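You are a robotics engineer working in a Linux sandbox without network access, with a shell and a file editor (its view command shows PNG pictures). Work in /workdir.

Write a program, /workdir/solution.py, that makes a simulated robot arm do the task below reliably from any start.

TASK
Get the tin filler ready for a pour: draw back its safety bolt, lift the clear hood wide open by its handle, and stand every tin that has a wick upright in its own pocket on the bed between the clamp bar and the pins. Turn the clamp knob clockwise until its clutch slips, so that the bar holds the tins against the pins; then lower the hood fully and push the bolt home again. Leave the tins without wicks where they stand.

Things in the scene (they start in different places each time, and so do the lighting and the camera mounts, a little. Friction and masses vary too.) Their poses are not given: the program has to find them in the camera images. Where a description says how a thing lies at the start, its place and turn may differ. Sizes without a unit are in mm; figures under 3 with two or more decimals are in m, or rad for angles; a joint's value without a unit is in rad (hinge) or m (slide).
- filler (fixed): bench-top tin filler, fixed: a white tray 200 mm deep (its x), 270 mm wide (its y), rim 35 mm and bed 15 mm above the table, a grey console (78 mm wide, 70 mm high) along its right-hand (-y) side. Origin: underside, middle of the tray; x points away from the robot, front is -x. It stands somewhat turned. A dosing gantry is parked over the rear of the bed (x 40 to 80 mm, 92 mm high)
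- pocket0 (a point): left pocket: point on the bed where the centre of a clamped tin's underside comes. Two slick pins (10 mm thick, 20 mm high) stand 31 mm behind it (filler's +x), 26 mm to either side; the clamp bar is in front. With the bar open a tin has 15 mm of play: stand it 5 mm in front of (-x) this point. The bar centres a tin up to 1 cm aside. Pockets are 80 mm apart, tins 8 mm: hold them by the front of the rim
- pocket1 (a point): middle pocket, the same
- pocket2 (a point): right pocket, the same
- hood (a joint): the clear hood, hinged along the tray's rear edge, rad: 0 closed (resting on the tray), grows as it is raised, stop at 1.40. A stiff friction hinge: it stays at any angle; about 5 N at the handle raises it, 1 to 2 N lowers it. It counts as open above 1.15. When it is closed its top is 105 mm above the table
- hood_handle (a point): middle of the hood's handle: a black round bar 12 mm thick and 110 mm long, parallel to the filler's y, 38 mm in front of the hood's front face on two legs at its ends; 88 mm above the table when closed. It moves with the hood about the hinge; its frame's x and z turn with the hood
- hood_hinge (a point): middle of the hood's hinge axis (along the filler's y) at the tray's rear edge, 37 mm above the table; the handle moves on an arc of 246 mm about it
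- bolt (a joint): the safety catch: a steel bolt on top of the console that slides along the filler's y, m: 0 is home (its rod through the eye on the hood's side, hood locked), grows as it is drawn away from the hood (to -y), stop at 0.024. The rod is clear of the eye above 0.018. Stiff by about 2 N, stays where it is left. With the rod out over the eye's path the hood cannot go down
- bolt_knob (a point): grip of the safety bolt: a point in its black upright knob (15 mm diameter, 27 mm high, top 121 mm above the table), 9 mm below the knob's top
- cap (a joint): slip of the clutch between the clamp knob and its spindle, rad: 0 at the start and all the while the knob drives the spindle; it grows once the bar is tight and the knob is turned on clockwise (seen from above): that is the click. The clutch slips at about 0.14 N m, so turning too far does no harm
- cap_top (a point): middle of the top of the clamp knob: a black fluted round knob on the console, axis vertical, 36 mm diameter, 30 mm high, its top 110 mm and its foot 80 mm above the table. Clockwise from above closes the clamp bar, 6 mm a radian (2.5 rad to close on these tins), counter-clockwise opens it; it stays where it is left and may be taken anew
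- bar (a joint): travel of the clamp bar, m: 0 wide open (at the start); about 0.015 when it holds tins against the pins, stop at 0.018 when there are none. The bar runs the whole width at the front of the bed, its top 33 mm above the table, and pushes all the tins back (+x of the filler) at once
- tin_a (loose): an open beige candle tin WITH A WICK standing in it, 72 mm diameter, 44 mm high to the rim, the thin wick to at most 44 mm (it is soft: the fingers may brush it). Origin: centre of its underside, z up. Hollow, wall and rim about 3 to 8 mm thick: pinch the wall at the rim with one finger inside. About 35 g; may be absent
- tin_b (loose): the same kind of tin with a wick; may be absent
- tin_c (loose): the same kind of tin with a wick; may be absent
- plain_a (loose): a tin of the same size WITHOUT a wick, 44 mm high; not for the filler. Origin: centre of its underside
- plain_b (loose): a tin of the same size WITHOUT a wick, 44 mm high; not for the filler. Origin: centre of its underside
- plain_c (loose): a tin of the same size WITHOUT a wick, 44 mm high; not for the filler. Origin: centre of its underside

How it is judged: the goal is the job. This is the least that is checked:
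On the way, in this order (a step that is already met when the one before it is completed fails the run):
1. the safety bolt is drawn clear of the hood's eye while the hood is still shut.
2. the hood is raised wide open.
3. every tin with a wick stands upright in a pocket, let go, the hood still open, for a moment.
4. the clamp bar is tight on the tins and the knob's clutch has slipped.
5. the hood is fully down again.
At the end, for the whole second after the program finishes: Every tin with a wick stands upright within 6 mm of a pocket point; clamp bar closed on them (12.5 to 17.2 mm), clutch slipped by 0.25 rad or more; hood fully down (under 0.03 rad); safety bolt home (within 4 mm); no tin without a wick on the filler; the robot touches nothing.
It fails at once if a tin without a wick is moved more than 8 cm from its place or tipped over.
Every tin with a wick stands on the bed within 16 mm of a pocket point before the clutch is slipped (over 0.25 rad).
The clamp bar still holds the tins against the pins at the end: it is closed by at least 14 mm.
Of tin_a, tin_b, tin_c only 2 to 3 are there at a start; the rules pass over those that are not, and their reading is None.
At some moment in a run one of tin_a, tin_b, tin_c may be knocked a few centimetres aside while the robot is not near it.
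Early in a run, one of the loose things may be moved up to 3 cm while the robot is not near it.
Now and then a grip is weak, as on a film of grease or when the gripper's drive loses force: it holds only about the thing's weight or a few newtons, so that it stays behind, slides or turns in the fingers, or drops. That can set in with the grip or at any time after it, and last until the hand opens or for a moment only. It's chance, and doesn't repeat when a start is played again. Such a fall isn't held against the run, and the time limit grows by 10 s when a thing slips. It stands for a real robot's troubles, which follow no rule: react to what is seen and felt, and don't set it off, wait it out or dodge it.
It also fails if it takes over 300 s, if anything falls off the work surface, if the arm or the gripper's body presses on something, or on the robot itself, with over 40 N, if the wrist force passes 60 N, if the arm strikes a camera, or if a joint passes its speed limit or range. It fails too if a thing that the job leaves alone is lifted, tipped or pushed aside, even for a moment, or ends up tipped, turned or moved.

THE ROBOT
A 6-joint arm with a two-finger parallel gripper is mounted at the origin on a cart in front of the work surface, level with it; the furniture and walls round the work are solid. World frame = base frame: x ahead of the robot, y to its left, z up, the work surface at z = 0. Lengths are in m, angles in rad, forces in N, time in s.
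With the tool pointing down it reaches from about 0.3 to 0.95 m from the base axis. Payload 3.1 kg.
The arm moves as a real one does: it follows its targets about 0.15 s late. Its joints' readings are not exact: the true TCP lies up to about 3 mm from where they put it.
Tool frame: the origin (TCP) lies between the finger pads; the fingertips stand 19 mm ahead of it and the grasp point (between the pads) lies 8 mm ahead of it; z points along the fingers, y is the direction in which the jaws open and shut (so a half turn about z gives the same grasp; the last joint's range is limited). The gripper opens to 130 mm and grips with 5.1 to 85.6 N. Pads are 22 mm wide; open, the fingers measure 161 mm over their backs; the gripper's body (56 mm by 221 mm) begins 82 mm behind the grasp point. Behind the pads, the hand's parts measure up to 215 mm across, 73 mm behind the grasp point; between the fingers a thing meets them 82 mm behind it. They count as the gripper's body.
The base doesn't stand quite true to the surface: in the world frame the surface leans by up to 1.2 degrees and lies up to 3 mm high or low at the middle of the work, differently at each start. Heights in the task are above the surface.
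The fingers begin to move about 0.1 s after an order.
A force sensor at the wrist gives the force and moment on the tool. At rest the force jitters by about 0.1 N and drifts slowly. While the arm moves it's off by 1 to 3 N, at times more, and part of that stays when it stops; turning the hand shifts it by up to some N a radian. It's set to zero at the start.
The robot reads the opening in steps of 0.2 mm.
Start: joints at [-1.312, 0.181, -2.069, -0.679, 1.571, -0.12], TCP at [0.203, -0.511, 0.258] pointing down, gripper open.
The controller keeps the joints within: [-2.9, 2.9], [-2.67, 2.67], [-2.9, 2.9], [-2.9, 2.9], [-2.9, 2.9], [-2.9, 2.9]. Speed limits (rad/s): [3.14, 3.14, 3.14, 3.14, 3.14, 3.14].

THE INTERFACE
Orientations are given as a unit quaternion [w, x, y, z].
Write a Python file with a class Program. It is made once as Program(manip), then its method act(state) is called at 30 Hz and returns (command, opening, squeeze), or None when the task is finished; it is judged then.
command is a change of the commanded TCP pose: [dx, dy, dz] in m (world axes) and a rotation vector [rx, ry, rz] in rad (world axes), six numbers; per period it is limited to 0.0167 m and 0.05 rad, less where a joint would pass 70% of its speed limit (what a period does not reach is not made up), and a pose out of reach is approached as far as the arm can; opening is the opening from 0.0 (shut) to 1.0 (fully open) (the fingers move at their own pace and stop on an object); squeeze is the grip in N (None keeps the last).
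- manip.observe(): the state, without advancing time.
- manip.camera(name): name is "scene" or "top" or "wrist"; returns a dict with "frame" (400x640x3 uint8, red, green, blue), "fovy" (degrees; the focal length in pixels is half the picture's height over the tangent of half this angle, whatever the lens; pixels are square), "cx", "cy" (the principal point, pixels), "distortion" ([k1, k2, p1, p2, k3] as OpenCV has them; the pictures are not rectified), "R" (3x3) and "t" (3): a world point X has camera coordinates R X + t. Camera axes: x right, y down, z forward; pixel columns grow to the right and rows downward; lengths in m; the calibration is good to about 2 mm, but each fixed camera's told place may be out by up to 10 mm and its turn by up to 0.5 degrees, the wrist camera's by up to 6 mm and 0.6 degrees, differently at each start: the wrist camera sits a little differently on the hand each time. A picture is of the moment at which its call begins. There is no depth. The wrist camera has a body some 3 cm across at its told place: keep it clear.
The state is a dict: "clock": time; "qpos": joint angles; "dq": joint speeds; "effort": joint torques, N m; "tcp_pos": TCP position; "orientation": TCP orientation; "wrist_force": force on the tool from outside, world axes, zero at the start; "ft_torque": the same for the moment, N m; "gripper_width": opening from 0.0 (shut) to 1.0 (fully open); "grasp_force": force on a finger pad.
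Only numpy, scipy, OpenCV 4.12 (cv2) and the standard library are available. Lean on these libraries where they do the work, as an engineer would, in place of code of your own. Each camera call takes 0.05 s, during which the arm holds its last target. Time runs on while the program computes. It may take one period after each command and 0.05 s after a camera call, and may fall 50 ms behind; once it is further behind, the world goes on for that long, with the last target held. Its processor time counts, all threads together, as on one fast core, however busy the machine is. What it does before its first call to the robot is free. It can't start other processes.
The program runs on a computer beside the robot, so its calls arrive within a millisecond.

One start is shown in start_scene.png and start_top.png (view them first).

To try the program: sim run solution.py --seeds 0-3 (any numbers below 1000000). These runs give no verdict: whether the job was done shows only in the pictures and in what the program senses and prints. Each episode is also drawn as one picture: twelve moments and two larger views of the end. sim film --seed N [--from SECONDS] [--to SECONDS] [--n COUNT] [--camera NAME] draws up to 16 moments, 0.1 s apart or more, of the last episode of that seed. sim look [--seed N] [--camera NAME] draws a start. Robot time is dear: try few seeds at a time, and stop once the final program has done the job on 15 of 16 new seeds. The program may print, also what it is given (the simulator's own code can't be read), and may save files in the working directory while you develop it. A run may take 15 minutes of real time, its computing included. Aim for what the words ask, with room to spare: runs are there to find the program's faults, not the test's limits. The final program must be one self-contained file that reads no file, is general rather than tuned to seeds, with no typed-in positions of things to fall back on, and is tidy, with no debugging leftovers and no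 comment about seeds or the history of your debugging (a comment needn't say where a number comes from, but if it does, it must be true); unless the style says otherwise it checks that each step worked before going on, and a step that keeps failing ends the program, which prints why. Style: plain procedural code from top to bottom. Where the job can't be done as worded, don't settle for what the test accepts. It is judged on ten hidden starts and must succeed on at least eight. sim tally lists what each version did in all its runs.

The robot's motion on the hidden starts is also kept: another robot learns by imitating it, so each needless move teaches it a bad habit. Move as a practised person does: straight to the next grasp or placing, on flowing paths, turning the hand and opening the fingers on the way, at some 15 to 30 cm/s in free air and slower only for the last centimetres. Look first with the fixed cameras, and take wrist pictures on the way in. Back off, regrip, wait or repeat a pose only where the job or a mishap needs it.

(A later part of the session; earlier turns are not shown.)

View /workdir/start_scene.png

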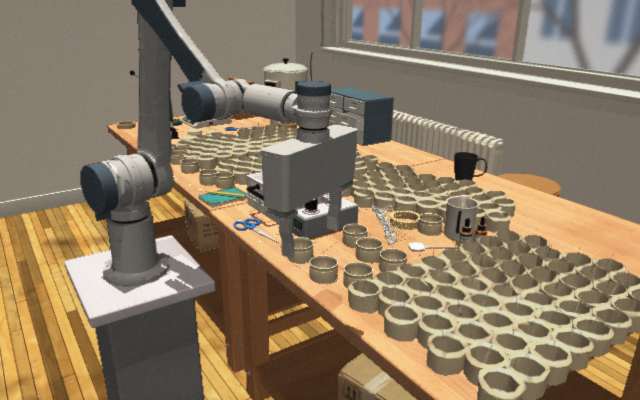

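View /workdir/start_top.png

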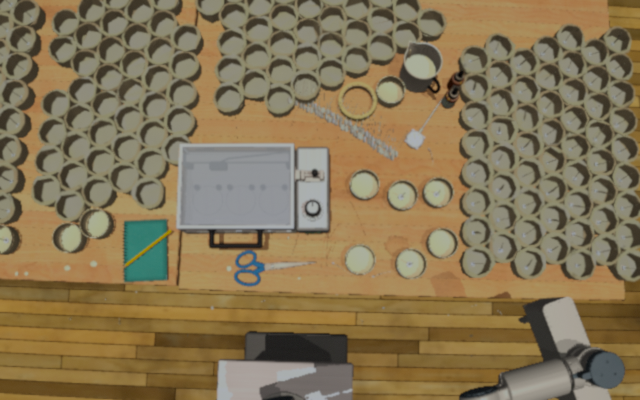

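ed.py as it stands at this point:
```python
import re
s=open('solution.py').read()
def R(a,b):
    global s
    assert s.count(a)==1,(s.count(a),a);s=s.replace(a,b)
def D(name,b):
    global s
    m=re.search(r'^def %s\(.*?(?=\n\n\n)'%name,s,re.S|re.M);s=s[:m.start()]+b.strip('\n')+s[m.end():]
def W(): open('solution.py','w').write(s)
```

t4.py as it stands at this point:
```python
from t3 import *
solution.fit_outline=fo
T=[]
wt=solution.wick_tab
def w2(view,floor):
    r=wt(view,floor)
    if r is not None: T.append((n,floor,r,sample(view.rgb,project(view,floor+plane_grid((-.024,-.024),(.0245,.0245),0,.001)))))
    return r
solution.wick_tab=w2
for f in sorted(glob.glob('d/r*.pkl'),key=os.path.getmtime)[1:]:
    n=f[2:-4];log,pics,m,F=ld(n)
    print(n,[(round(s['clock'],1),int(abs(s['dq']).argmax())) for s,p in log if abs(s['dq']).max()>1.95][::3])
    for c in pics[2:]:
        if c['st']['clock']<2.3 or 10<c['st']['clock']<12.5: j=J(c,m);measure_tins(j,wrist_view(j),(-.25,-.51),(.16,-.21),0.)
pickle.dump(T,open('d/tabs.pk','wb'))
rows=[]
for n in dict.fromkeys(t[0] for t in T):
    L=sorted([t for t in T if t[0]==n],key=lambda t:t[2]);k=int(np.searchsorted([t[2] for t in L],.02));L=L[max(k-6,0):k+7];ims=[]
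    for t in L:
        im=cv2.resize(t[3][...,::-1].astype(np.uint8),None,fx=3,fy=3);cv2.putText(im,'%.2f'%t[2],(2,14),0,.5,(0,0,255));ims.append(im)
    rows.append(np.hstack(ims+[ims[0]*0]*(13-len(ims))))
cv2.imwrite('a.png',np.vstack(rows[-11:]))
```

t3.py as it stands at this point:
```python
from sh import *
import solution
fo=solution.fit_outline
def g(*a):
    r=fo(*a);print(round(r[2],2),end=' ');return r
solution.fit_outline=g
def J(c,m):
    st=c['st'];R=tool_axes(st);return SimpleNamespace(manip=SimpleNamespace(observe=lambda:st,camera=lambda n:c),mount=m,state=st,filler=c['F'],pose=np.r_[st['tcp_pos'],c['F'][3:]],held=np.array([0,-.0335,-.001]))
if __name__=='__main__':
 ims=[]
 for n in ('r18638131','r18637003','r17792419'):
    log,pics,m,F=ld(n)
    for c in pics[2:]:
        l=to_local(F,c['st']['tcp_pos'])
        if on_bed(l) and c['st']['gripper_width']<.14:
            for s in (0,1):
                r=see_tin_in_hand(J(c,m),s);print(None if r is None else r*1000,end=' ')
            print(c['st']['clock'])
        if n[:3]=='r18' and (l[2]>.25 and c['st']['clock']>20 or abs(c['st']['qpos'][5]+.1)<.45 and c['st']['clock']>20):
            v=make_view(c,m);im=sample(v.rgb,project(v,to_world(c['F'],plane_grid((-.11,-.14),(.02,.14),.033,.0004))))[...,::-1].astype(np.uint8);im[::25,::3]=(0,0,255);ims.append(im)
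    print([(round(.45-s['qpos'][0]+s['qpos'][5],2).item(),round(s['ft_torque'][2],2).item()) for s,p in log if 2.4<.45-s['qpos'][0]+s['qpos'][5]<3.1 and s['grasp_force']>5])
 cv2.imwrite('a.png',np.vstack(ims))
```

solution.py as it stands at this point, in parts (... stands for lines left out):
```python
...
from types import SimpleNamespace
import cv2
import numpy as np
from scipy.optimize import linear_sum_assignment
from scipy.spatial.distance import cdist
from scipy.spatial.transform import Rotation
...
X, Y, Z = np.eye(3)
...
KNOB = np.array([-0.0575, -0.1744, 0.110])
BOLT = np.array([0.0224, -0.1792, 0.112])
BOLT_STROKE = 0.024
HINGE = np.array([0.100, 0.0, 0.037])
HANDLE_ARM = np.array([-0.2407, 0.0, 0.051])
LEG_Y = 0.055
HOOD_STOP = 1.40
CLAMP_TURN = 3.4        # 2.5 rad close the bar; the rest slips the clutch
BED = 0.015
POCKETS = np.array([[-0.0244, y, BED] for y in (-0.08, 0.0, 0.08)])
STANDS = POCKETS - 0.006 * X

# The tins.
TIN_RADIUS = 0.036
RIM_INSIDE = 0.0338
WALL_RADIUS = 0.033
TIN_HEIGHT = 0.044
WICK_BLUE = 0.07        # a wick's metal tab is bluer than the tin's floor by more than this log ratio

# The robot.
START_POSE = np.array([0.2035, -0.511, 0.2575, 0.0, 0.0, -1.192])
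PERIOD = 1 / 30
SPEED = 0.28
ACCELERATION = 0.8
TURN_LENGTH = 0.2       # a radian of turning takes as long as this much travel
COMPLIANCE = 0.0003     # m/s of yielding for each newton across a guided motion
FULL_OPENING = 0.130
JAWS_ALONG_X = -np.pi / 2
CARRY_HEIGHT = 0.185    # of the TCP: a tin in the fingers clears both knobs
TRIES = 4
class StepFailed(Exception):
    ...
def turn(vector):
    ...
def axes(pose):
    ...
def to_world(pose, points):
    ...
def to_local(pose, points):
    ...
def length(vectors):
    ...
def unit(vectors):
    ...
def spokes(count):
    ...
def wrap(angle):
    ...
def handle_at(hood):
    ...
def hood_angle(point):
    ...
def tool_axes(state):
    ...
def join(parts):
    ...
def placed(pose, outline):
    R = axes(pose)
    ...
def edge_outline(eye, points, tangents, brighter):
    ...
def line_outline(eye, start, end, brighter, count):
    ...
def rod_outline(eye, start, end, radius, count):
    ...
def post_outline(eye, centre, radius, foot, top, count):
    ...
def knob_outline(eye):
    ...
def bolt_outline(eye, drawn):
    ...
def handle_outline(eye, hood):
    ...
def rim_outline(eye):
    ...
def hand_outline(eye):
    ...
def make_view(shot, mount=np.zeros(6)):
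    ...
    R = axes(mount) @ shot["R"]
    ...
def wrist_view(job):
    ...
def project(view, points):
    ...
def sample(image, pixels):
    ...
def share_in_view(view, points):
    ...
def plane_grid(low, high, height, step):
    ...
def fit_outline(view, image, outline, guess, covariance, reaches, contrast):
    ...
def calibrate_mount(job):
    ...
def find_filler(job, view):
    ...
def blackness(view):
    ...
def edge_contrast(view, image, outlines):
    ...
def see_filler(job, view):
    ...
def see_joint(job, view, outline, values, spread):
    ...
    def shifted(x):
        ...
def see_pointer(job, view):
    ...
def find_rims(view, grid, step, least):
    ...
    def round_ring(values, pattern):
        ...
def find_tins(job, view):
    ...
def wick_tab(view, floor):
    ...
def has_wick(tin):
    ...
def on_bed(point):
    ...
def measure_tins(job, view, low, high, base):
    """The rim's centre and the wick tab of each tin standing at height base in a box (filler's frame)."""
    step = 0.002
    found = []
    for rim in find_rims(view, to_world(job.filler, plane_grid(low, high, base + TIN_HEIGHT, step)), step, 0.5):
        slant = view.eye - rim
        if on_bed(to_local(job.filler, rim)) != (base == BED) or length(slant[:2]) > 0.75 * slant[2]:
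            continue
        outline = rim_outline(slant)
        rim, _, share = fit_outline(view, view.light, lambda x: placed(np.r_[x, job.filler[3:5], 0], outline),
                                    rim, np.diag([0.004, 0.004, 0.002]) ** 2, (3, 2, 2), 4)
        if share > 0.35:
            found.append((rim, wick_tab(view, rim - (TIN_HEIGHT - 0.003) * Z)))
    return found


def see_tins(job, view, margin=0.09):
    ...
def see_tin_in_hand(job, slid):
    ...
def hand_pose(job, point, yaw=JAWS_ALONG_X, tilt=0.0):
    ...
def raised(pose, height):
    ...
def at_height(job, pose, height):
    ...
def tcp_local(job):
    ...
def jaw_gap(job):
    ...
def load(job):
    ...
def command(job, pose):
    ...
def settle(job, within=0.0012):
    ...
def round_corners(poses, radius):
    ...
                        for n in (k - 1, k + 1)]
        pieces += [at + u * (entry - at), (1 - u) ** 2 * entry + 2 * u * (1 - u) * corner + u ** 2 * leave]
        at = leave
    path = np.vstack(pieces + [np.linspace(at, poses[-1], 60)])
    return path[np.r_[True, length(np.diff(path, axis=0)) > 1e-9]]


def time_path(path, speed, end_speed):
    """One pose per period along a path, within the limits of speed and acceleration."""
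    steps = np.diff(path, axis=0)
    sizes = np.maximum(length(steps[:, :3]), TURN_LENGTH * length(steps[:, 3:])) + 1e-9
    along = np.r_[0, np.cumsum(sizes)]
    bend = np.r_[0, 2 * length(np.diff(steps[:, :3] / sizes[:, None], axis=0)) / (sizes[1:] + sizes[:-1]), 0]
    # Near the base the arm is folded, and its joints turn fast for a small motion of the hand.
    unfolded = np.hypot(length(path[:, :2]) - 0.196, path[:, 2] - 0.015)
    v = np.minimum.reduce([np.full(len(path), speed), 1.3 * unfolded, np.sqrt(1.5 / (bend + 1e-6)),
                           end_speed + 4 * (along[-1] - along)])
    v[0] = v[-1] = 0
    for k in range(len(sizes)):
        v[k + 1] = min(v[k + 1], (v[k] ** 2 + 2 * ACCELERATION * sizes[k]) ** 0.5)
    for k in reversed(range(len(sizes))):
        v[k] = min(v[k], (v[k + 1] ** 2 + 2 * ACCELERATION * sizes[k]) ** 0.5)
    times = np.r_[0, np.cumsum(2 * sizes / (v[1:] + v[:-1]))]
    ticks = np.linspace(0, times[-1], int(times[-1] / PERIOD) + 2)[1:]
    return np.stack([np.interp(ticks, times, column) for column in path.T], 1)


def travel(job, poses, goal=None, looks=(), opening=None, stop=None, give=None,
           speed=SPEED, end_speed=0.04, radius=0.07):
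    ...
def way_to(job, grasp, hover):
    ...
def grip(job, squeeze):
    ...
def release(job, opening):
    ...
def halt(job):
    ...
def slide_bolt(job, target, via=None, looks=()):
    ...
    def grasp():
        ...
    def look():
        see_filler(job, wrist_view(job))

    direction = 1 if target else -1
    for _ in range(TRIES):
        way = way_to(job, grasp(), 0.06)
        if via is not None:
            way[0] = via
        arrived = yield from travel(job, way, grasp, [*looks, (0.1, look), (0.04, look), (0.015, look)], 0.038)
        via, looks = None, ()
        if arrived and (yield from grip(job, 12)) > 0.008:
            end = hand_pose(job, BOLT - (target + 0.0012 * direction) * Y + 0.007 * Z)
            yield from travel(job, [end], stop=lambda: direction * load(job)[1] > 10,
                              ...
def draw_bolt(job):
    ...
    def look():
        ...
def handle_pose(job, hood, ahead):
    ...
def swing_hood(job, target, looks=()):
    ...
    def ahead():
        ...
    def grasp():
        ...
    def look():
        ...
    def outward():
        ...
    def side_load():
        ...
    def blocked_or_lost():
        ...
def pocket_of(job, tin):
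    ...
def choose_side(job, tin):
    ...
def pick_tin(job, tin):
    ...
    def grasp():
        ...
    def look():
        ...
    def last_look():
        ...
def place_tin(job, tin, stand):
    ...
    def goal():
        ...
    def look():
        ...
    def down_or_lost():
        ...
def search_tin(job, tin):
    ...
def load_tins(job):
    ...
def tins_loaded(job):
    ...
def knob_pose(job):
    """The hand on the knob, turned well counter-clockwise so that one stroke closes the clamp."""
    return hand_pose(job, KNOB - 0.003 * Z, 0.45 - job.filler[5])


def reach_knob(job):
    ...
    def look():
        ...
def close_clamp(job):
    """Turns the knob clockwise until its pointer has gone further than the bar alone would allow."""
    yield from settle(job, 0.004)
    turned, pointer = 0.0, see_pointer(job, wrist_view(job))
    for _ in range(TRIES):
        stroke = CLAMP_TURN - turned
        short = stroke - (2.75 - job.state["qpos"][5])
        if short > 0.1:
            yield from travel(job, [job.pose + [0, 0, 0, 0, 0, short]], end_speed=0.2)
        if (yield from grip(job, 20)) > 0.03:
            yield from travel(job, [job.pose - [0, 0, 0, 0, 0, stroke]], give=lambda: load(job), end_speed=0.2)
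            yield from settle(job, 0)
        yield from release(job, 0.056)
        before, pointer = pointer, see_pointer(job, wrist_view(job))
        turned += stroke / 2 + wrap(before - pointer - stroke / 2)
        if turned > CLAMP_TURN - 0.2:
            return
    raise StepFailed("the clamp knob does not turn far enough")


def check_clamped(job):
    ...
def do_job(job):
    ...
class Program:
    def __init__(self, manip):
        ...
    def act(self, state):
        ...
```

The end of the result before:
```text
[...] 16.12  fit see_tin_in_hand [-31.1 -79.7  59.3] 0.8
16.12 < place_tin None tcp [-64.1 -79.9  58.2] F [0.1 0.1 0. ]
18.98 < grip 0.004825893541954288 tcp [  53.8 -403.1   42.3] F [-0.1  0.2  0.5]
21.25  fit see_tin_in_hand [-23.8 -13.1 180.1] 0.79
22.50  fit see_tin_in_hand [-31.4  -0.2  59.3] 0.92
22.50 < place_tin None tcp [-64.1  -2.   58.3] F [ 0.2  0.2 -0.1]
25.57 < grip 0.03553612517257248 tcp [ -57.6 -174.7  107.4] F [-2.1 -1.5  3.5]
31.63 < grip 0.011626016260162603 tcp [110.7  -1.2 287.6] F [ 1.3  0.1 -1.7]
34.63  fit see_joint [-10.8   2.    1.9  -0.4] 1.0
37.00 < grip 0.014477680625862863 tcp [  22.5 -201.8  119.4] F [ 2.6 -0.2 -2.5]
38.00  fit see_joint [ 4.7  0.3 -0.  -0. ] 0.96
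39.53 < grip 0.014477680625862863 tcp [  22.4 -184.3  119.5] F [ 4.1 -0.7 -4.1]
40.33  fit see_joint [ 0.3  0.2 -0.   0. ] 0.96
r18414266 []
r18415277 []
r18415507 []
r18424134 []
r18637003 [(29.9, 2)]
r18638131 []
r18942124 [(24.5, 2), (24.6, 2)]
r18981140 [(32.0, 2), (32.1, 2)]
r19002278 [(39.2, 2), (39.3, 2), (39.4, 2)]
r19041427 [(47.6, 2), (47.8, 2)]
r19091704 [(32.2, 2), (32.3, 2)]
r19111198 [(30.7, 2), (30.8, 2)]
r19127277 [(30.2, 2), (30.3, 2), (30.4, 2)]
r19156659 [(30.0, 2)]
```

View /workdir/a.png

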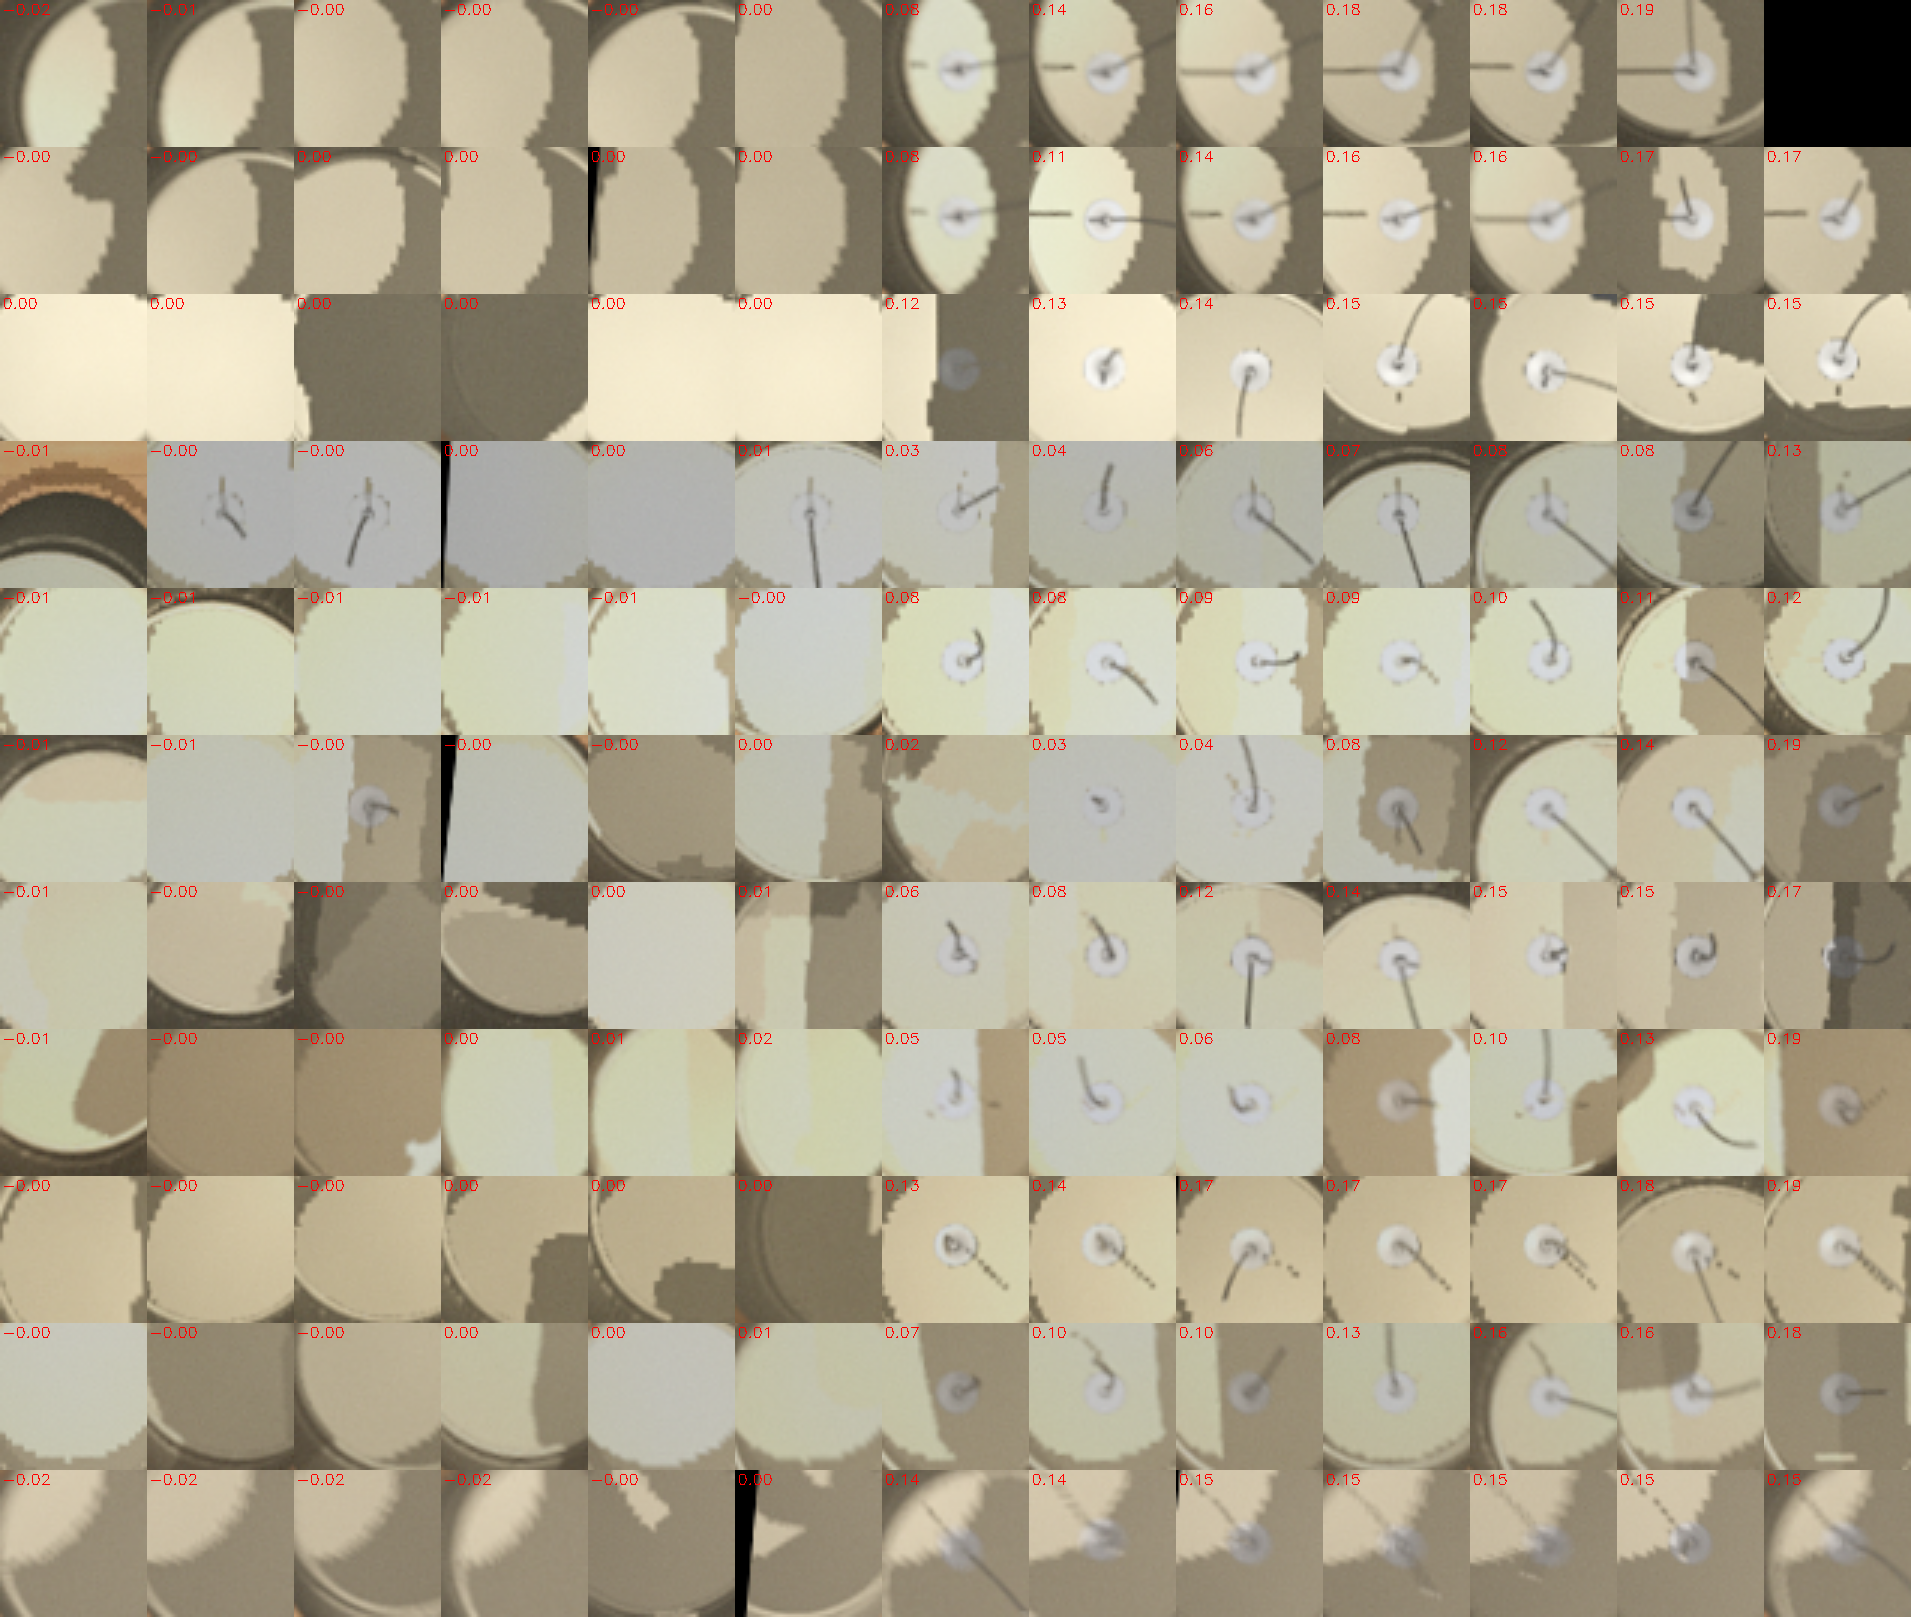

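```bash
cd /workdir; python3 - <<'E'
from ed import *
D('wick_tab','''
def wick_sign(view, floor):
    """How clearly a wick shows on a tin's floor (over 1 means a wick), or None if the floor is hidden.

    The wick's metal tab is a spot bluer than the floor. Glare washes that out, but then the wick
    itself stands out as a thin dark line.
    """
    slant = view.eye - floor
    if length(slant[:2]) > 0.55 * slant[2] or share_in_view(view, floor + 0.018 * spokes(16)) < 0.99:
        return None
    grid = plane_grid((-0.024, -0.024), (0.0245, 0.0245), 0, 0.001)
    rgb, radius = sample(view.rgb, project(view, floor + grid)) + 1, length(grid)
    blue = cv2.blur(np.log(rgb[..., 2] / rgb[..., 1]), (3, 3))
    spot = cv2.morphologyEx(blue, cv2.MORPH_TOPHAT, cv2.getStructuringElement(cv2.MORPH_ELLIPSE, (17, 17)))
    ground = cv2.medianBlur((rgb[..., 1] - 1).astype(np.uint8), 9)
    line = (ground - rgb[..., 1] - cv2.morphologyEx(ground, cv2.MORPH_GRADIENT, np.ones((7, 7)))) / (ground + 1.0)
    return np.median(spot[radius < 0.006]) / 0.07 + max(np.percentile(line[radius < 0.008], 97), 0) / 0.07
''')
import ed
ed.s=ed.s.replace("wick_tab(","wick_sign(").replace(".tabs",".signs").replace("tabs=[]","signs=[]").replace("the wick tab of","the wick sign of")
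ed.s=re.sub(r"WICK_BLUE = .*\n","",ed.s).replace("WICK_BLUE","1")
ed.s=re.sub(r"(?<!metal )\btab\b","sign",ed.s)
R('''    # Near the base the arm is folded, and its joints turn fast for a small motion of the hand.
    unfolded = np.hypot(length(path[:, :2]) - 0.196, path[:, 2] - 0.015)
''','''    swing = abs(np.gradient(arm_angles(path), along, axis=0)).max(1)
''')
R("1.3 * unfolded,","JOINT_SPEED / (swing + 1e-6),")
R("def time_path(","""def arm_angles(path):
    \"\"\"The shoulder, elbow and wrist pitch along a path, near enough to keep their speeds in bounds.\"\"\"
    pitch = (unit(path[:, :2]) * path[:, [4, 3]] * (1, -1)).sum(1)
    out = length(path[:, :2]) - 0.006 + 0.2256 * np.sin(pitch) - 0.19 * np.cos(pitch)
    up = path[:, 2] - 0.2408 + 0.2256 * np.cos(pitch) + 0.19 * np.sin(pitch)
    elbow = np.arccos(np.clip((out ** 2 + up ** 2 - UPPER_ARM ** 2 - FOREARM ** 2) / (2 * UPPER_ARM * FOREARM), -1, 1))
    shoulder = np.arctan2(out, up) - np.arctan2(FOREARM * np.sin(elbow), UPPER_ARM + FOREARM * np.cos(elbow))
    return np.c_[shoulder, elbow, pitch - shoulder - elbow]


def time_path(""")
R("PERIOD = 1 / 30\n","UPPER_ARM, FOREARM = 0.4694, 0.3491\nPERIOD = 1 / 30\nJOINT_SPEED = 1.6\n")
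R("""            end = hand_pose(job, BOLT - (target + 0.0012 * direction) * Y + 0.007 * Z)
""","""            end = hand_pose(job, tcp_local(job) - (target - job.bolt + 0.002 * direction) * Y)
""")
R("grip(job, 12)","grip(job, 16)")
W()
t=open('tail.py').read().replace('.tabs','.signs');open('tail.py','w').write(t)
t=open('t4.py').read().replace('wick_tab','wick_sign').replace(",.02));",",1));").replace("    print(n,","    (n,");open('t4.py','w').write(t)
E
python3 t4.py; cp a.png b.png
cat > bar.py <<'E'
_cc=close_clamp
def close_clamp(job):
    yield from settle(job,0);yield from settle(job,0)
    p=job.pose.copy();v0=wrist_view(job);a=see_pointer(job,v0)
    yield from _cc(job)
    yield from travel(job,[p]);yield from settle(job,0);yield from settle(job,0)
    v1=wrist_view(job);print('turned',(a-see_pointer(job,v1))%6.283)
    g=to_world(job.filler,plane_grid((-.11,-.14),(.02,.02),.033,.0002))
    im=np.hstack([sample(v.rgb,project(v,g))[...,::-1].astype(np.uint8) for v in (v0,v1)]);im[::50,::4]=(0,0,255);cv2.imwrite('/workdir/a.png',im)
    raise StepFailed('bar test')
E
./go 6 bar.py
```

View /workdir/b.png

View /workdir/a.png

```text
seed 6: ran (41.03 s, 0.1 s of it while the program computed)
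  peaks : {'wrist_N': 12.47, 'joint_speed': 0.54}
    turned 3.2114058236695673
    Stopped: bar test
    r19673718 bolt 24.0 hood 1.389 grips 6 cut 1 | [-33.2  -1.1  58. ]4.57 0.12 [-31.3 -78.9  57.3]4.47 0.09 0.05
      onset [2.89] weak [] plain [ -92.3 -279.7] [   9.  -280.9] [  -3.3 -447.3]
seed 6 drawn, picture: /workdir/pics/film_35_6.png
1 run
```

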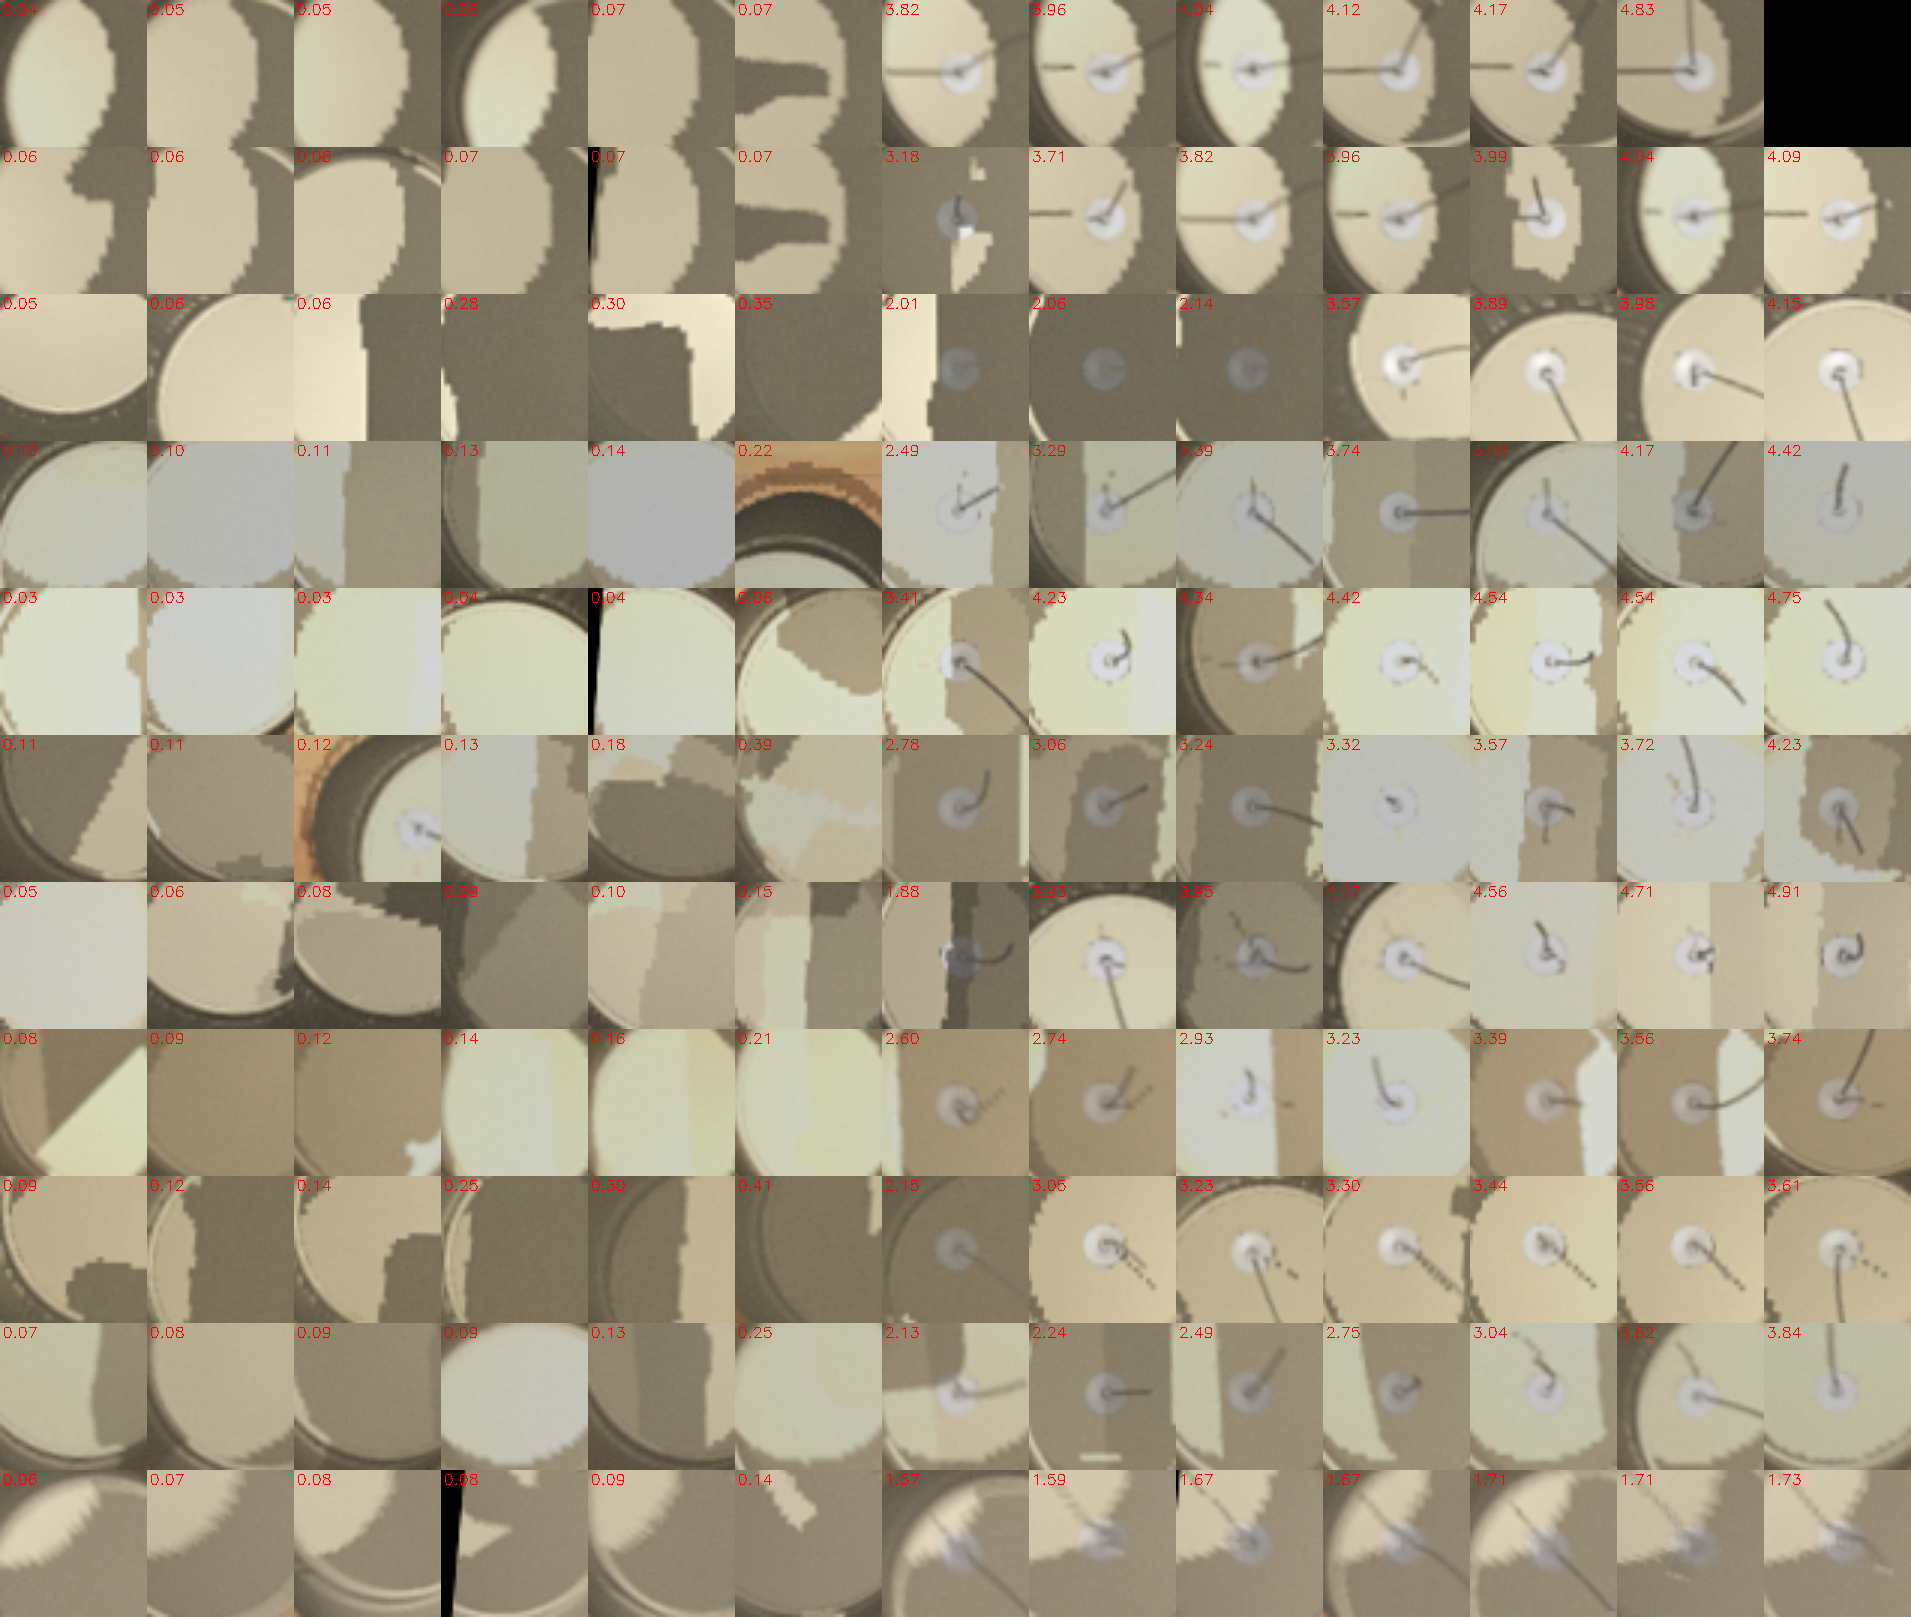

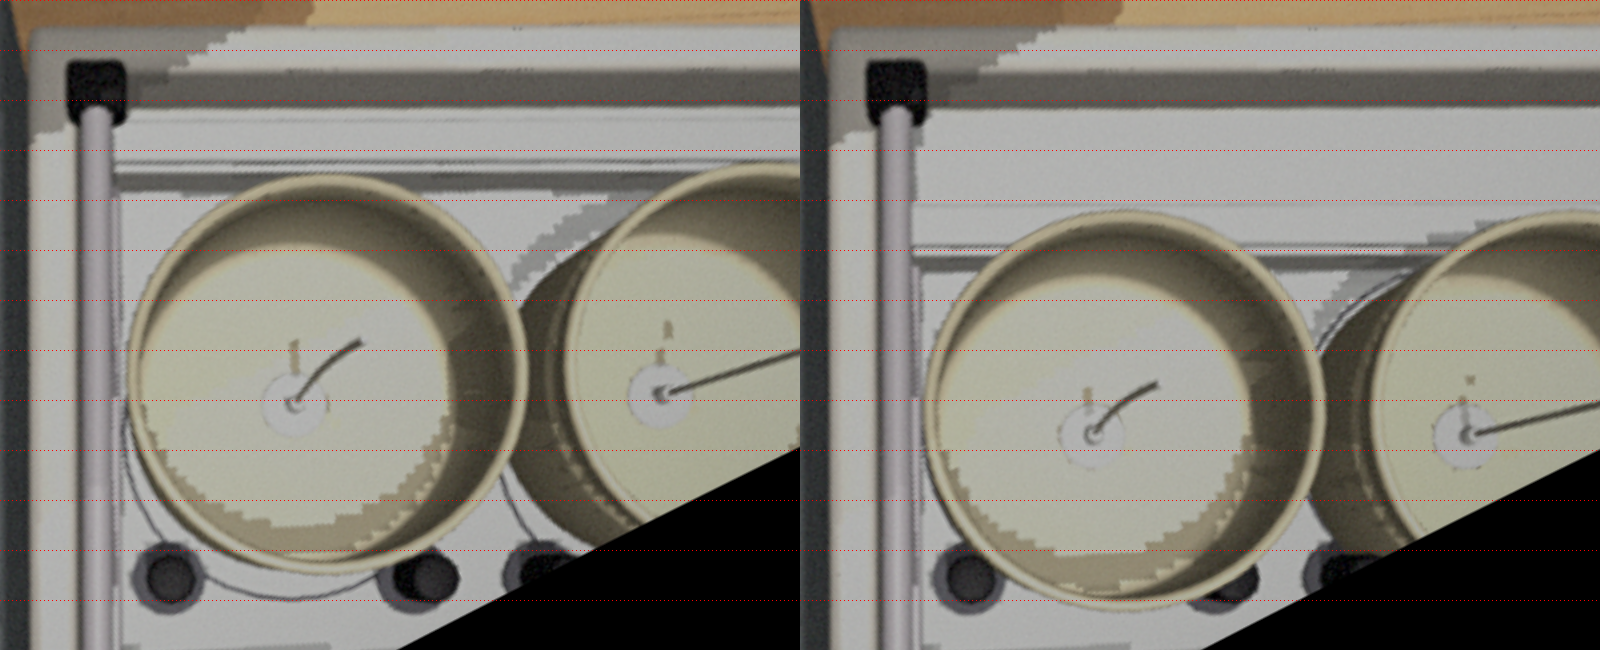

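```bash
cd /workdir; grep -B12 -A3 'False' d/r19673718.txt | cut -c1-100; python3 - <<'E'
from ed import *
R("CLAMP_TURN = 3.4        # 2.5 rad close the bar; the rest slips the clutch","CLAMP_TURN = 3.6        # the bar takes less than 3 rad of it; the rest slips the clutch")
R("0.45 - job.filler[5]","0.65 - job.filler[5]");R("CLAMP_TURN - 0.2","CLAMP_TURN - 0.35");R("grip(job, 20)) > 0.03","grip(job, 28)) > 0.03")
W()
t=open('tail.py').read().replace('.45-a','.65-a');open('tail.py','w').write(t)
t=open('bar.py').read().replace("(-.11,-.14),(.02,.02)","(-.10,-.13),(-.04,.03)").replace("'/workdir/a.png'","'/workdir/d/bar%d.png'%(_tm.time()*100)")
open('bar.py','w').write(t)
open('drop.py','w').write(t+'''
_D={}
def _fault(job,r):
    l=tcp_local(job)
    if job.held is not None and job.opening==0 and 'done' not in _D:
        y=-.33+.25*((job.mount[0]*3100+job.mount[1]*1700)%1)
        if l[2]>.15 and l[1]>y or 'n' in _D:
            if 'n' not in _D: print('drop at',job.state['clock'],l*1000)
            _D['n']=_D.get('n',0)+1
            if _D['n']>6: _D['done']=1
            return r[0],.065,r[2]
    return r
''')
E
cat > t5.py <<'E'
from t3 import *
last=[0]
def g(*a):
    r=fo(*a);last.append((r[0],r[2]));return r
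solution.fit_outline=g
A=[]
for f in sorted(glob.glob('d/r*.pkl'),key=os.path.getmtime)[5:]:
    n=f[2:-4];log,pics,m,F=ld(n)
    for c in pics[2:]:
        if c['st']['clock']<2.3 or 10.5<c['st']['clock']<32 and c['st']['gripper_width']>.15:
            j=J(c,m);v=wrist_view(j);G=to_world(j.filler,plane_grid((-.26,-.53),(.16,-.21),.044,.002));last.clear();measure_tins(j,v,(-.26,-.53),(.16,-.21),0.)
            P={t:find_rims(v,G,.002,t) for t in (.5,.55,.6,.65,.7,.75)}
            for r,s in last: A.append((n,r,s,max([t for t in P if any(length(p-r)<.01 for p in P[t])]+[0]),share_in_view(v,r+.036*spokes(24))))
B=[]
for n,r,s,t,v in A:
    k=sum(a[0]==n and length(a[1]-r)<.007 for a in A);k2=sum(a[0]==n and length(a[1]-r)<.05 for a in A)
    if k<=1 and k2>2: print(n,r*1000,round(s,2),t,round(v,2))
    else: B.append((s,t,v))
B=np.array(B);print(np.unique(B[:,1],return_counts=True)[1],np.percentile(B[:,0],[1,3,10])*100)
E
python3 t5.py; ./go 12-19 drop.py
```

```text
23.20  fit measure_tins [-31.8  -0.2  57.6] 0.88
23.20  fit measure_tins [-30.9 -79.8  56.7] 1.0
23.88  fit see_filler [558.5  95.9   0.8   5.7  21.4 -40.2] 0.95
23.88  fit measure_tins [ -83.  -180.8   44.3] 0.6
23.88  fit measure_tins [   9.1 -280.1   42.8] 0.7
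23.88  fit measure_tins [-32.4   0.6  57.6] 0.88
23.88  fit measure_tins [-31.5 -79.1  57. ] 1.0
24.43  fit see_filler [557.8  95.4   0.7   5.4  22.6 -40. ] 0.95
24.43  fit measure_tins [ -81.4 -182.9   44.2] 0.53
24.43  fit measure_tins [   8.9 -280.9   41.9] 0.87
24.43  fit measure_tins [-41.1  35.4  57.6] 0.87
24.43  fit measure_tins [-31.4 -79.   57.2] 1.0
24.43 < travel False tcp [ -57.2 -167.7  152.9] F [-2.2 -0.8  1. ]
24.43 > pick_tin
24.43 > travel
25.45  fit measure_tins [ -81.6 -180.    44.1] 0.38
r18637003 [ 557.  -347.2   32.9] 0.66 0.7 0.62
r18638131 [ 544.7 -260.2   37.9] 0.68 0.7 0.62
r18942124 [ 406.5 -258.    43.1] 0.7 0.7 0.75
r18942124 [ 537.3 -353.2   41.3] 0.65 0.65 0.71
r18981140 [ 458.9 -307.7   46.3] 0.53 0.75 0.84
r19041427 [ 545.9 -188.6   43.3] 0.64 0.65 0.72
r19111198 [ 551.2 -182.4   41.3] 0.87 0.55 0.5
r19156659 [ 556.8 -359.2   32.9] 0.92 0.75 0.83
r19673718 [ 406.5 -258.    43.1] 0.7 0.7 0.75
r19673718 [ 551.  -206.    43.6] 0.61 0.5 0.57
r19673718 [ 411.5 -239.6   45.5] 0.79 0.5 0.46
r19673718 [ 537.4 -351.7   41.6] 0.61 0.5 0.62
r19673718 [ 563.6 -155.3   43. ] 0.32 0.65 0.71
[  4  10   5  14  23 346] [46.4 51.7 58.3]
seed 12: ran (47.71 s, 0.06 s of it while the program computed)
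  peaks : {'wrist_N': 13.52, 'joint_speed': 0.55}
    drop at 13.7 [  -5.4 -292.5  155.7]
    turned 3.4208453339088867
    Stopped: bar test
    r19871226 bolt 24.0 hood 1.382 grips 7 cut 1 | [-31.7  -0.1  58.8]4.29 0.05 [-32.5  80.7  57.4]4.01 0.05 [-31.2 -79.7  56.7]4.23 0.04
      onset [2.77] weak [] plain [ -74.4 -374.3] [  35. -389.] [  75.2 -468.5]
seed 13: ran (40.03 s, 0.07 s of it while the program computed)
  peaks : {'wrist_N': 13.13, 'joint_speed': 0.51}
    drop at 14.3667 [-150.7 -236.6  181.8]
    Stopped: the tins will not all stand in their pockets
    r19880250 bolt 24.0 hood 1.390 grips 7 cut 5 | [-205.3  -45.1   44.7]4.57 [-29.9 -78.2  55.8]4.03 [-31.7   1.8  56.4]3.74 0.06 0.07 0.05
      onset [] weak [] plain [   5.6 -377.5] [  15. -295.] [  73.7 -465.8]
seed 14: ran (19.43 s)
  peaks : {'wrist_N': 13.08, 'joint_speed': 0.5}
    drop at 14.0333 [-184.  -262.4  161.4]
    Stopped: a tin is not to be seen standing upright
    r19818835 bolt 24.0 hood 1.388 grips 3 cut 1 | 0.05 [ -67.9 -137.1  185.9]4.62 [-155.7 -444.    44.8]4.71 0.06 [ -44.6 -360.8   43.2]4.01 0.07
      onset [] weak [] plain [-198.3 -350.1] [ -38.3 -274.6] [  -1.8 -444.9]
seed 15: ran (19.85 s)
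  peaks : {'wrist_N': 21.43, 'joint_speed': 0.51}
    drop at 14.3333 [-108.  -193.9  184.4]
    Stopped: a tin is not to be seen standing upright
    r19852915 bolt 24.0 hood 1.372 grips 3 cut 1 | 0.10 [-30.4 -80.2 144.2]1.65 0.41 0.08 0.98 0.03
      onset [] weak [] plain [-148.3 -395.9] [ -38.5 -427. ] [ -27.1 -289.9] [  12.8 -380.3] [  97.8 -456.8]
seed 16: ran (43.09 s, 0.06 s of it while the program computed)
  peaks : {'wrist_N': 18.09, 'joint_speed': 0.52}
    drop at 14.3 [ -50.3 -127.9  184.1]
    turned 3.4208453339088867
    Stopped: bar test
    r19933450 bolt 24.0 hood 1.385 grips 7 cut 2 | [-33.2  -1.4  58.5]3.75 0.04 0.06 0.07 [-27.7 -79.5  57.1]5.08
      onset [2.77] weak [] plain [-115.3 -455.8] [ -80.  -360.3] [ -10.2 -441. ]
seed 17: ran (46.57 s, 0.05 s of it while the program computed)
  peaks : {'wrist_N': 35.35, 'joint_speed': 0.55}
    drop at 13.9667 [ -49.5 -184.   184.1]
    r19914620 bolt 24.0 hood 1.377 grips 5 cut 1 | 0.06 0.06 [-29.2  -0.3  59.7]4.15 0.05 [-30.  -79.3  59.3]2.88 [  50.6 -422.4   41.8]4.96
      onset [] weak [] plain [-124.6 -445. ] [-131.8 -276.2] [ -12.9 -357.8]
    turned 3.490473196809073
    Stopped: bar test
    r19949680 bolt 24.0 hood 1.377 grips 7 cut 2 | 0.07 0.06 [-30.4   0.   58.8]4.29 0.06 [-30.4 -78.8  57.3]3.47 [-32.4  81.1  57.7]4.81
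      onset [2.91] weak [] plain [-124.  -445.7] [-132.9 -273.5] [ -11.4 -358.6]
seed 18: ran (50.33 s, 0.08 s of it while the program computed)
  peaks : {'wrist_N': 30.36, 'joint_speed': 0.5}
    drop at 14.5667 [ -58.9 -105.2  181.2]
    turned 3.0019663134302466
    Stopped: bar test
    r20005234 bolt 24.0 hood 1.383 grips 7 cut 1 | 0.25 [-28.5  81.5  57.6]2.19 0.06 [-30.8  -1.3  58.8]2.92 [-32.6 -80.5  56.4]2.04 0.05
      onset [2.81] weak [(15, 17), (30, 5)] plain [ -85.5 -273. ] [ -60.1 -478.6] [ 100.3 -451.2]
seed 19: ran (19.97 s)
  peaks : {'wrist_N': 16.98, 'joint_speed': 0.5}
    drop at 14.5 [ -73.4 -230.6  184.6]
    Stopped: a tin is not to be seen standing upright
    r19941968 bolt 23.6 hood 1.380 grips 3 cut 1 | 0.03 [ -64.1 -489.4   50.9]2.34 [-30.6 -82.4 163. ]1.85 0.03 0.13
      onset [] weak [] plain [-129.8 -424.4] [  38.2 -427.3] [  53.1 -281.5]
seed 12 drawn, picture: /workdir/pics/film_43_12.png
seed 13 drawn, picture: /workdir/pics/film_43_13.png
seed 14 drawn, picture: /workdir/pics/film_43_14.png
seed 15 drawn, picture: /workdir/pics/film_43_15.png
seed 16 drawn, picture: /workdir/pics/film_43_16.png
seed 17 drawn, picture: /workdir/pics/film_43_17.png
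seed 18 drawn, picture: /workdir/pics/film_43_18.png
seed 19 drawn, picture: /workdir/pics/film_43_19.png
8 run
```

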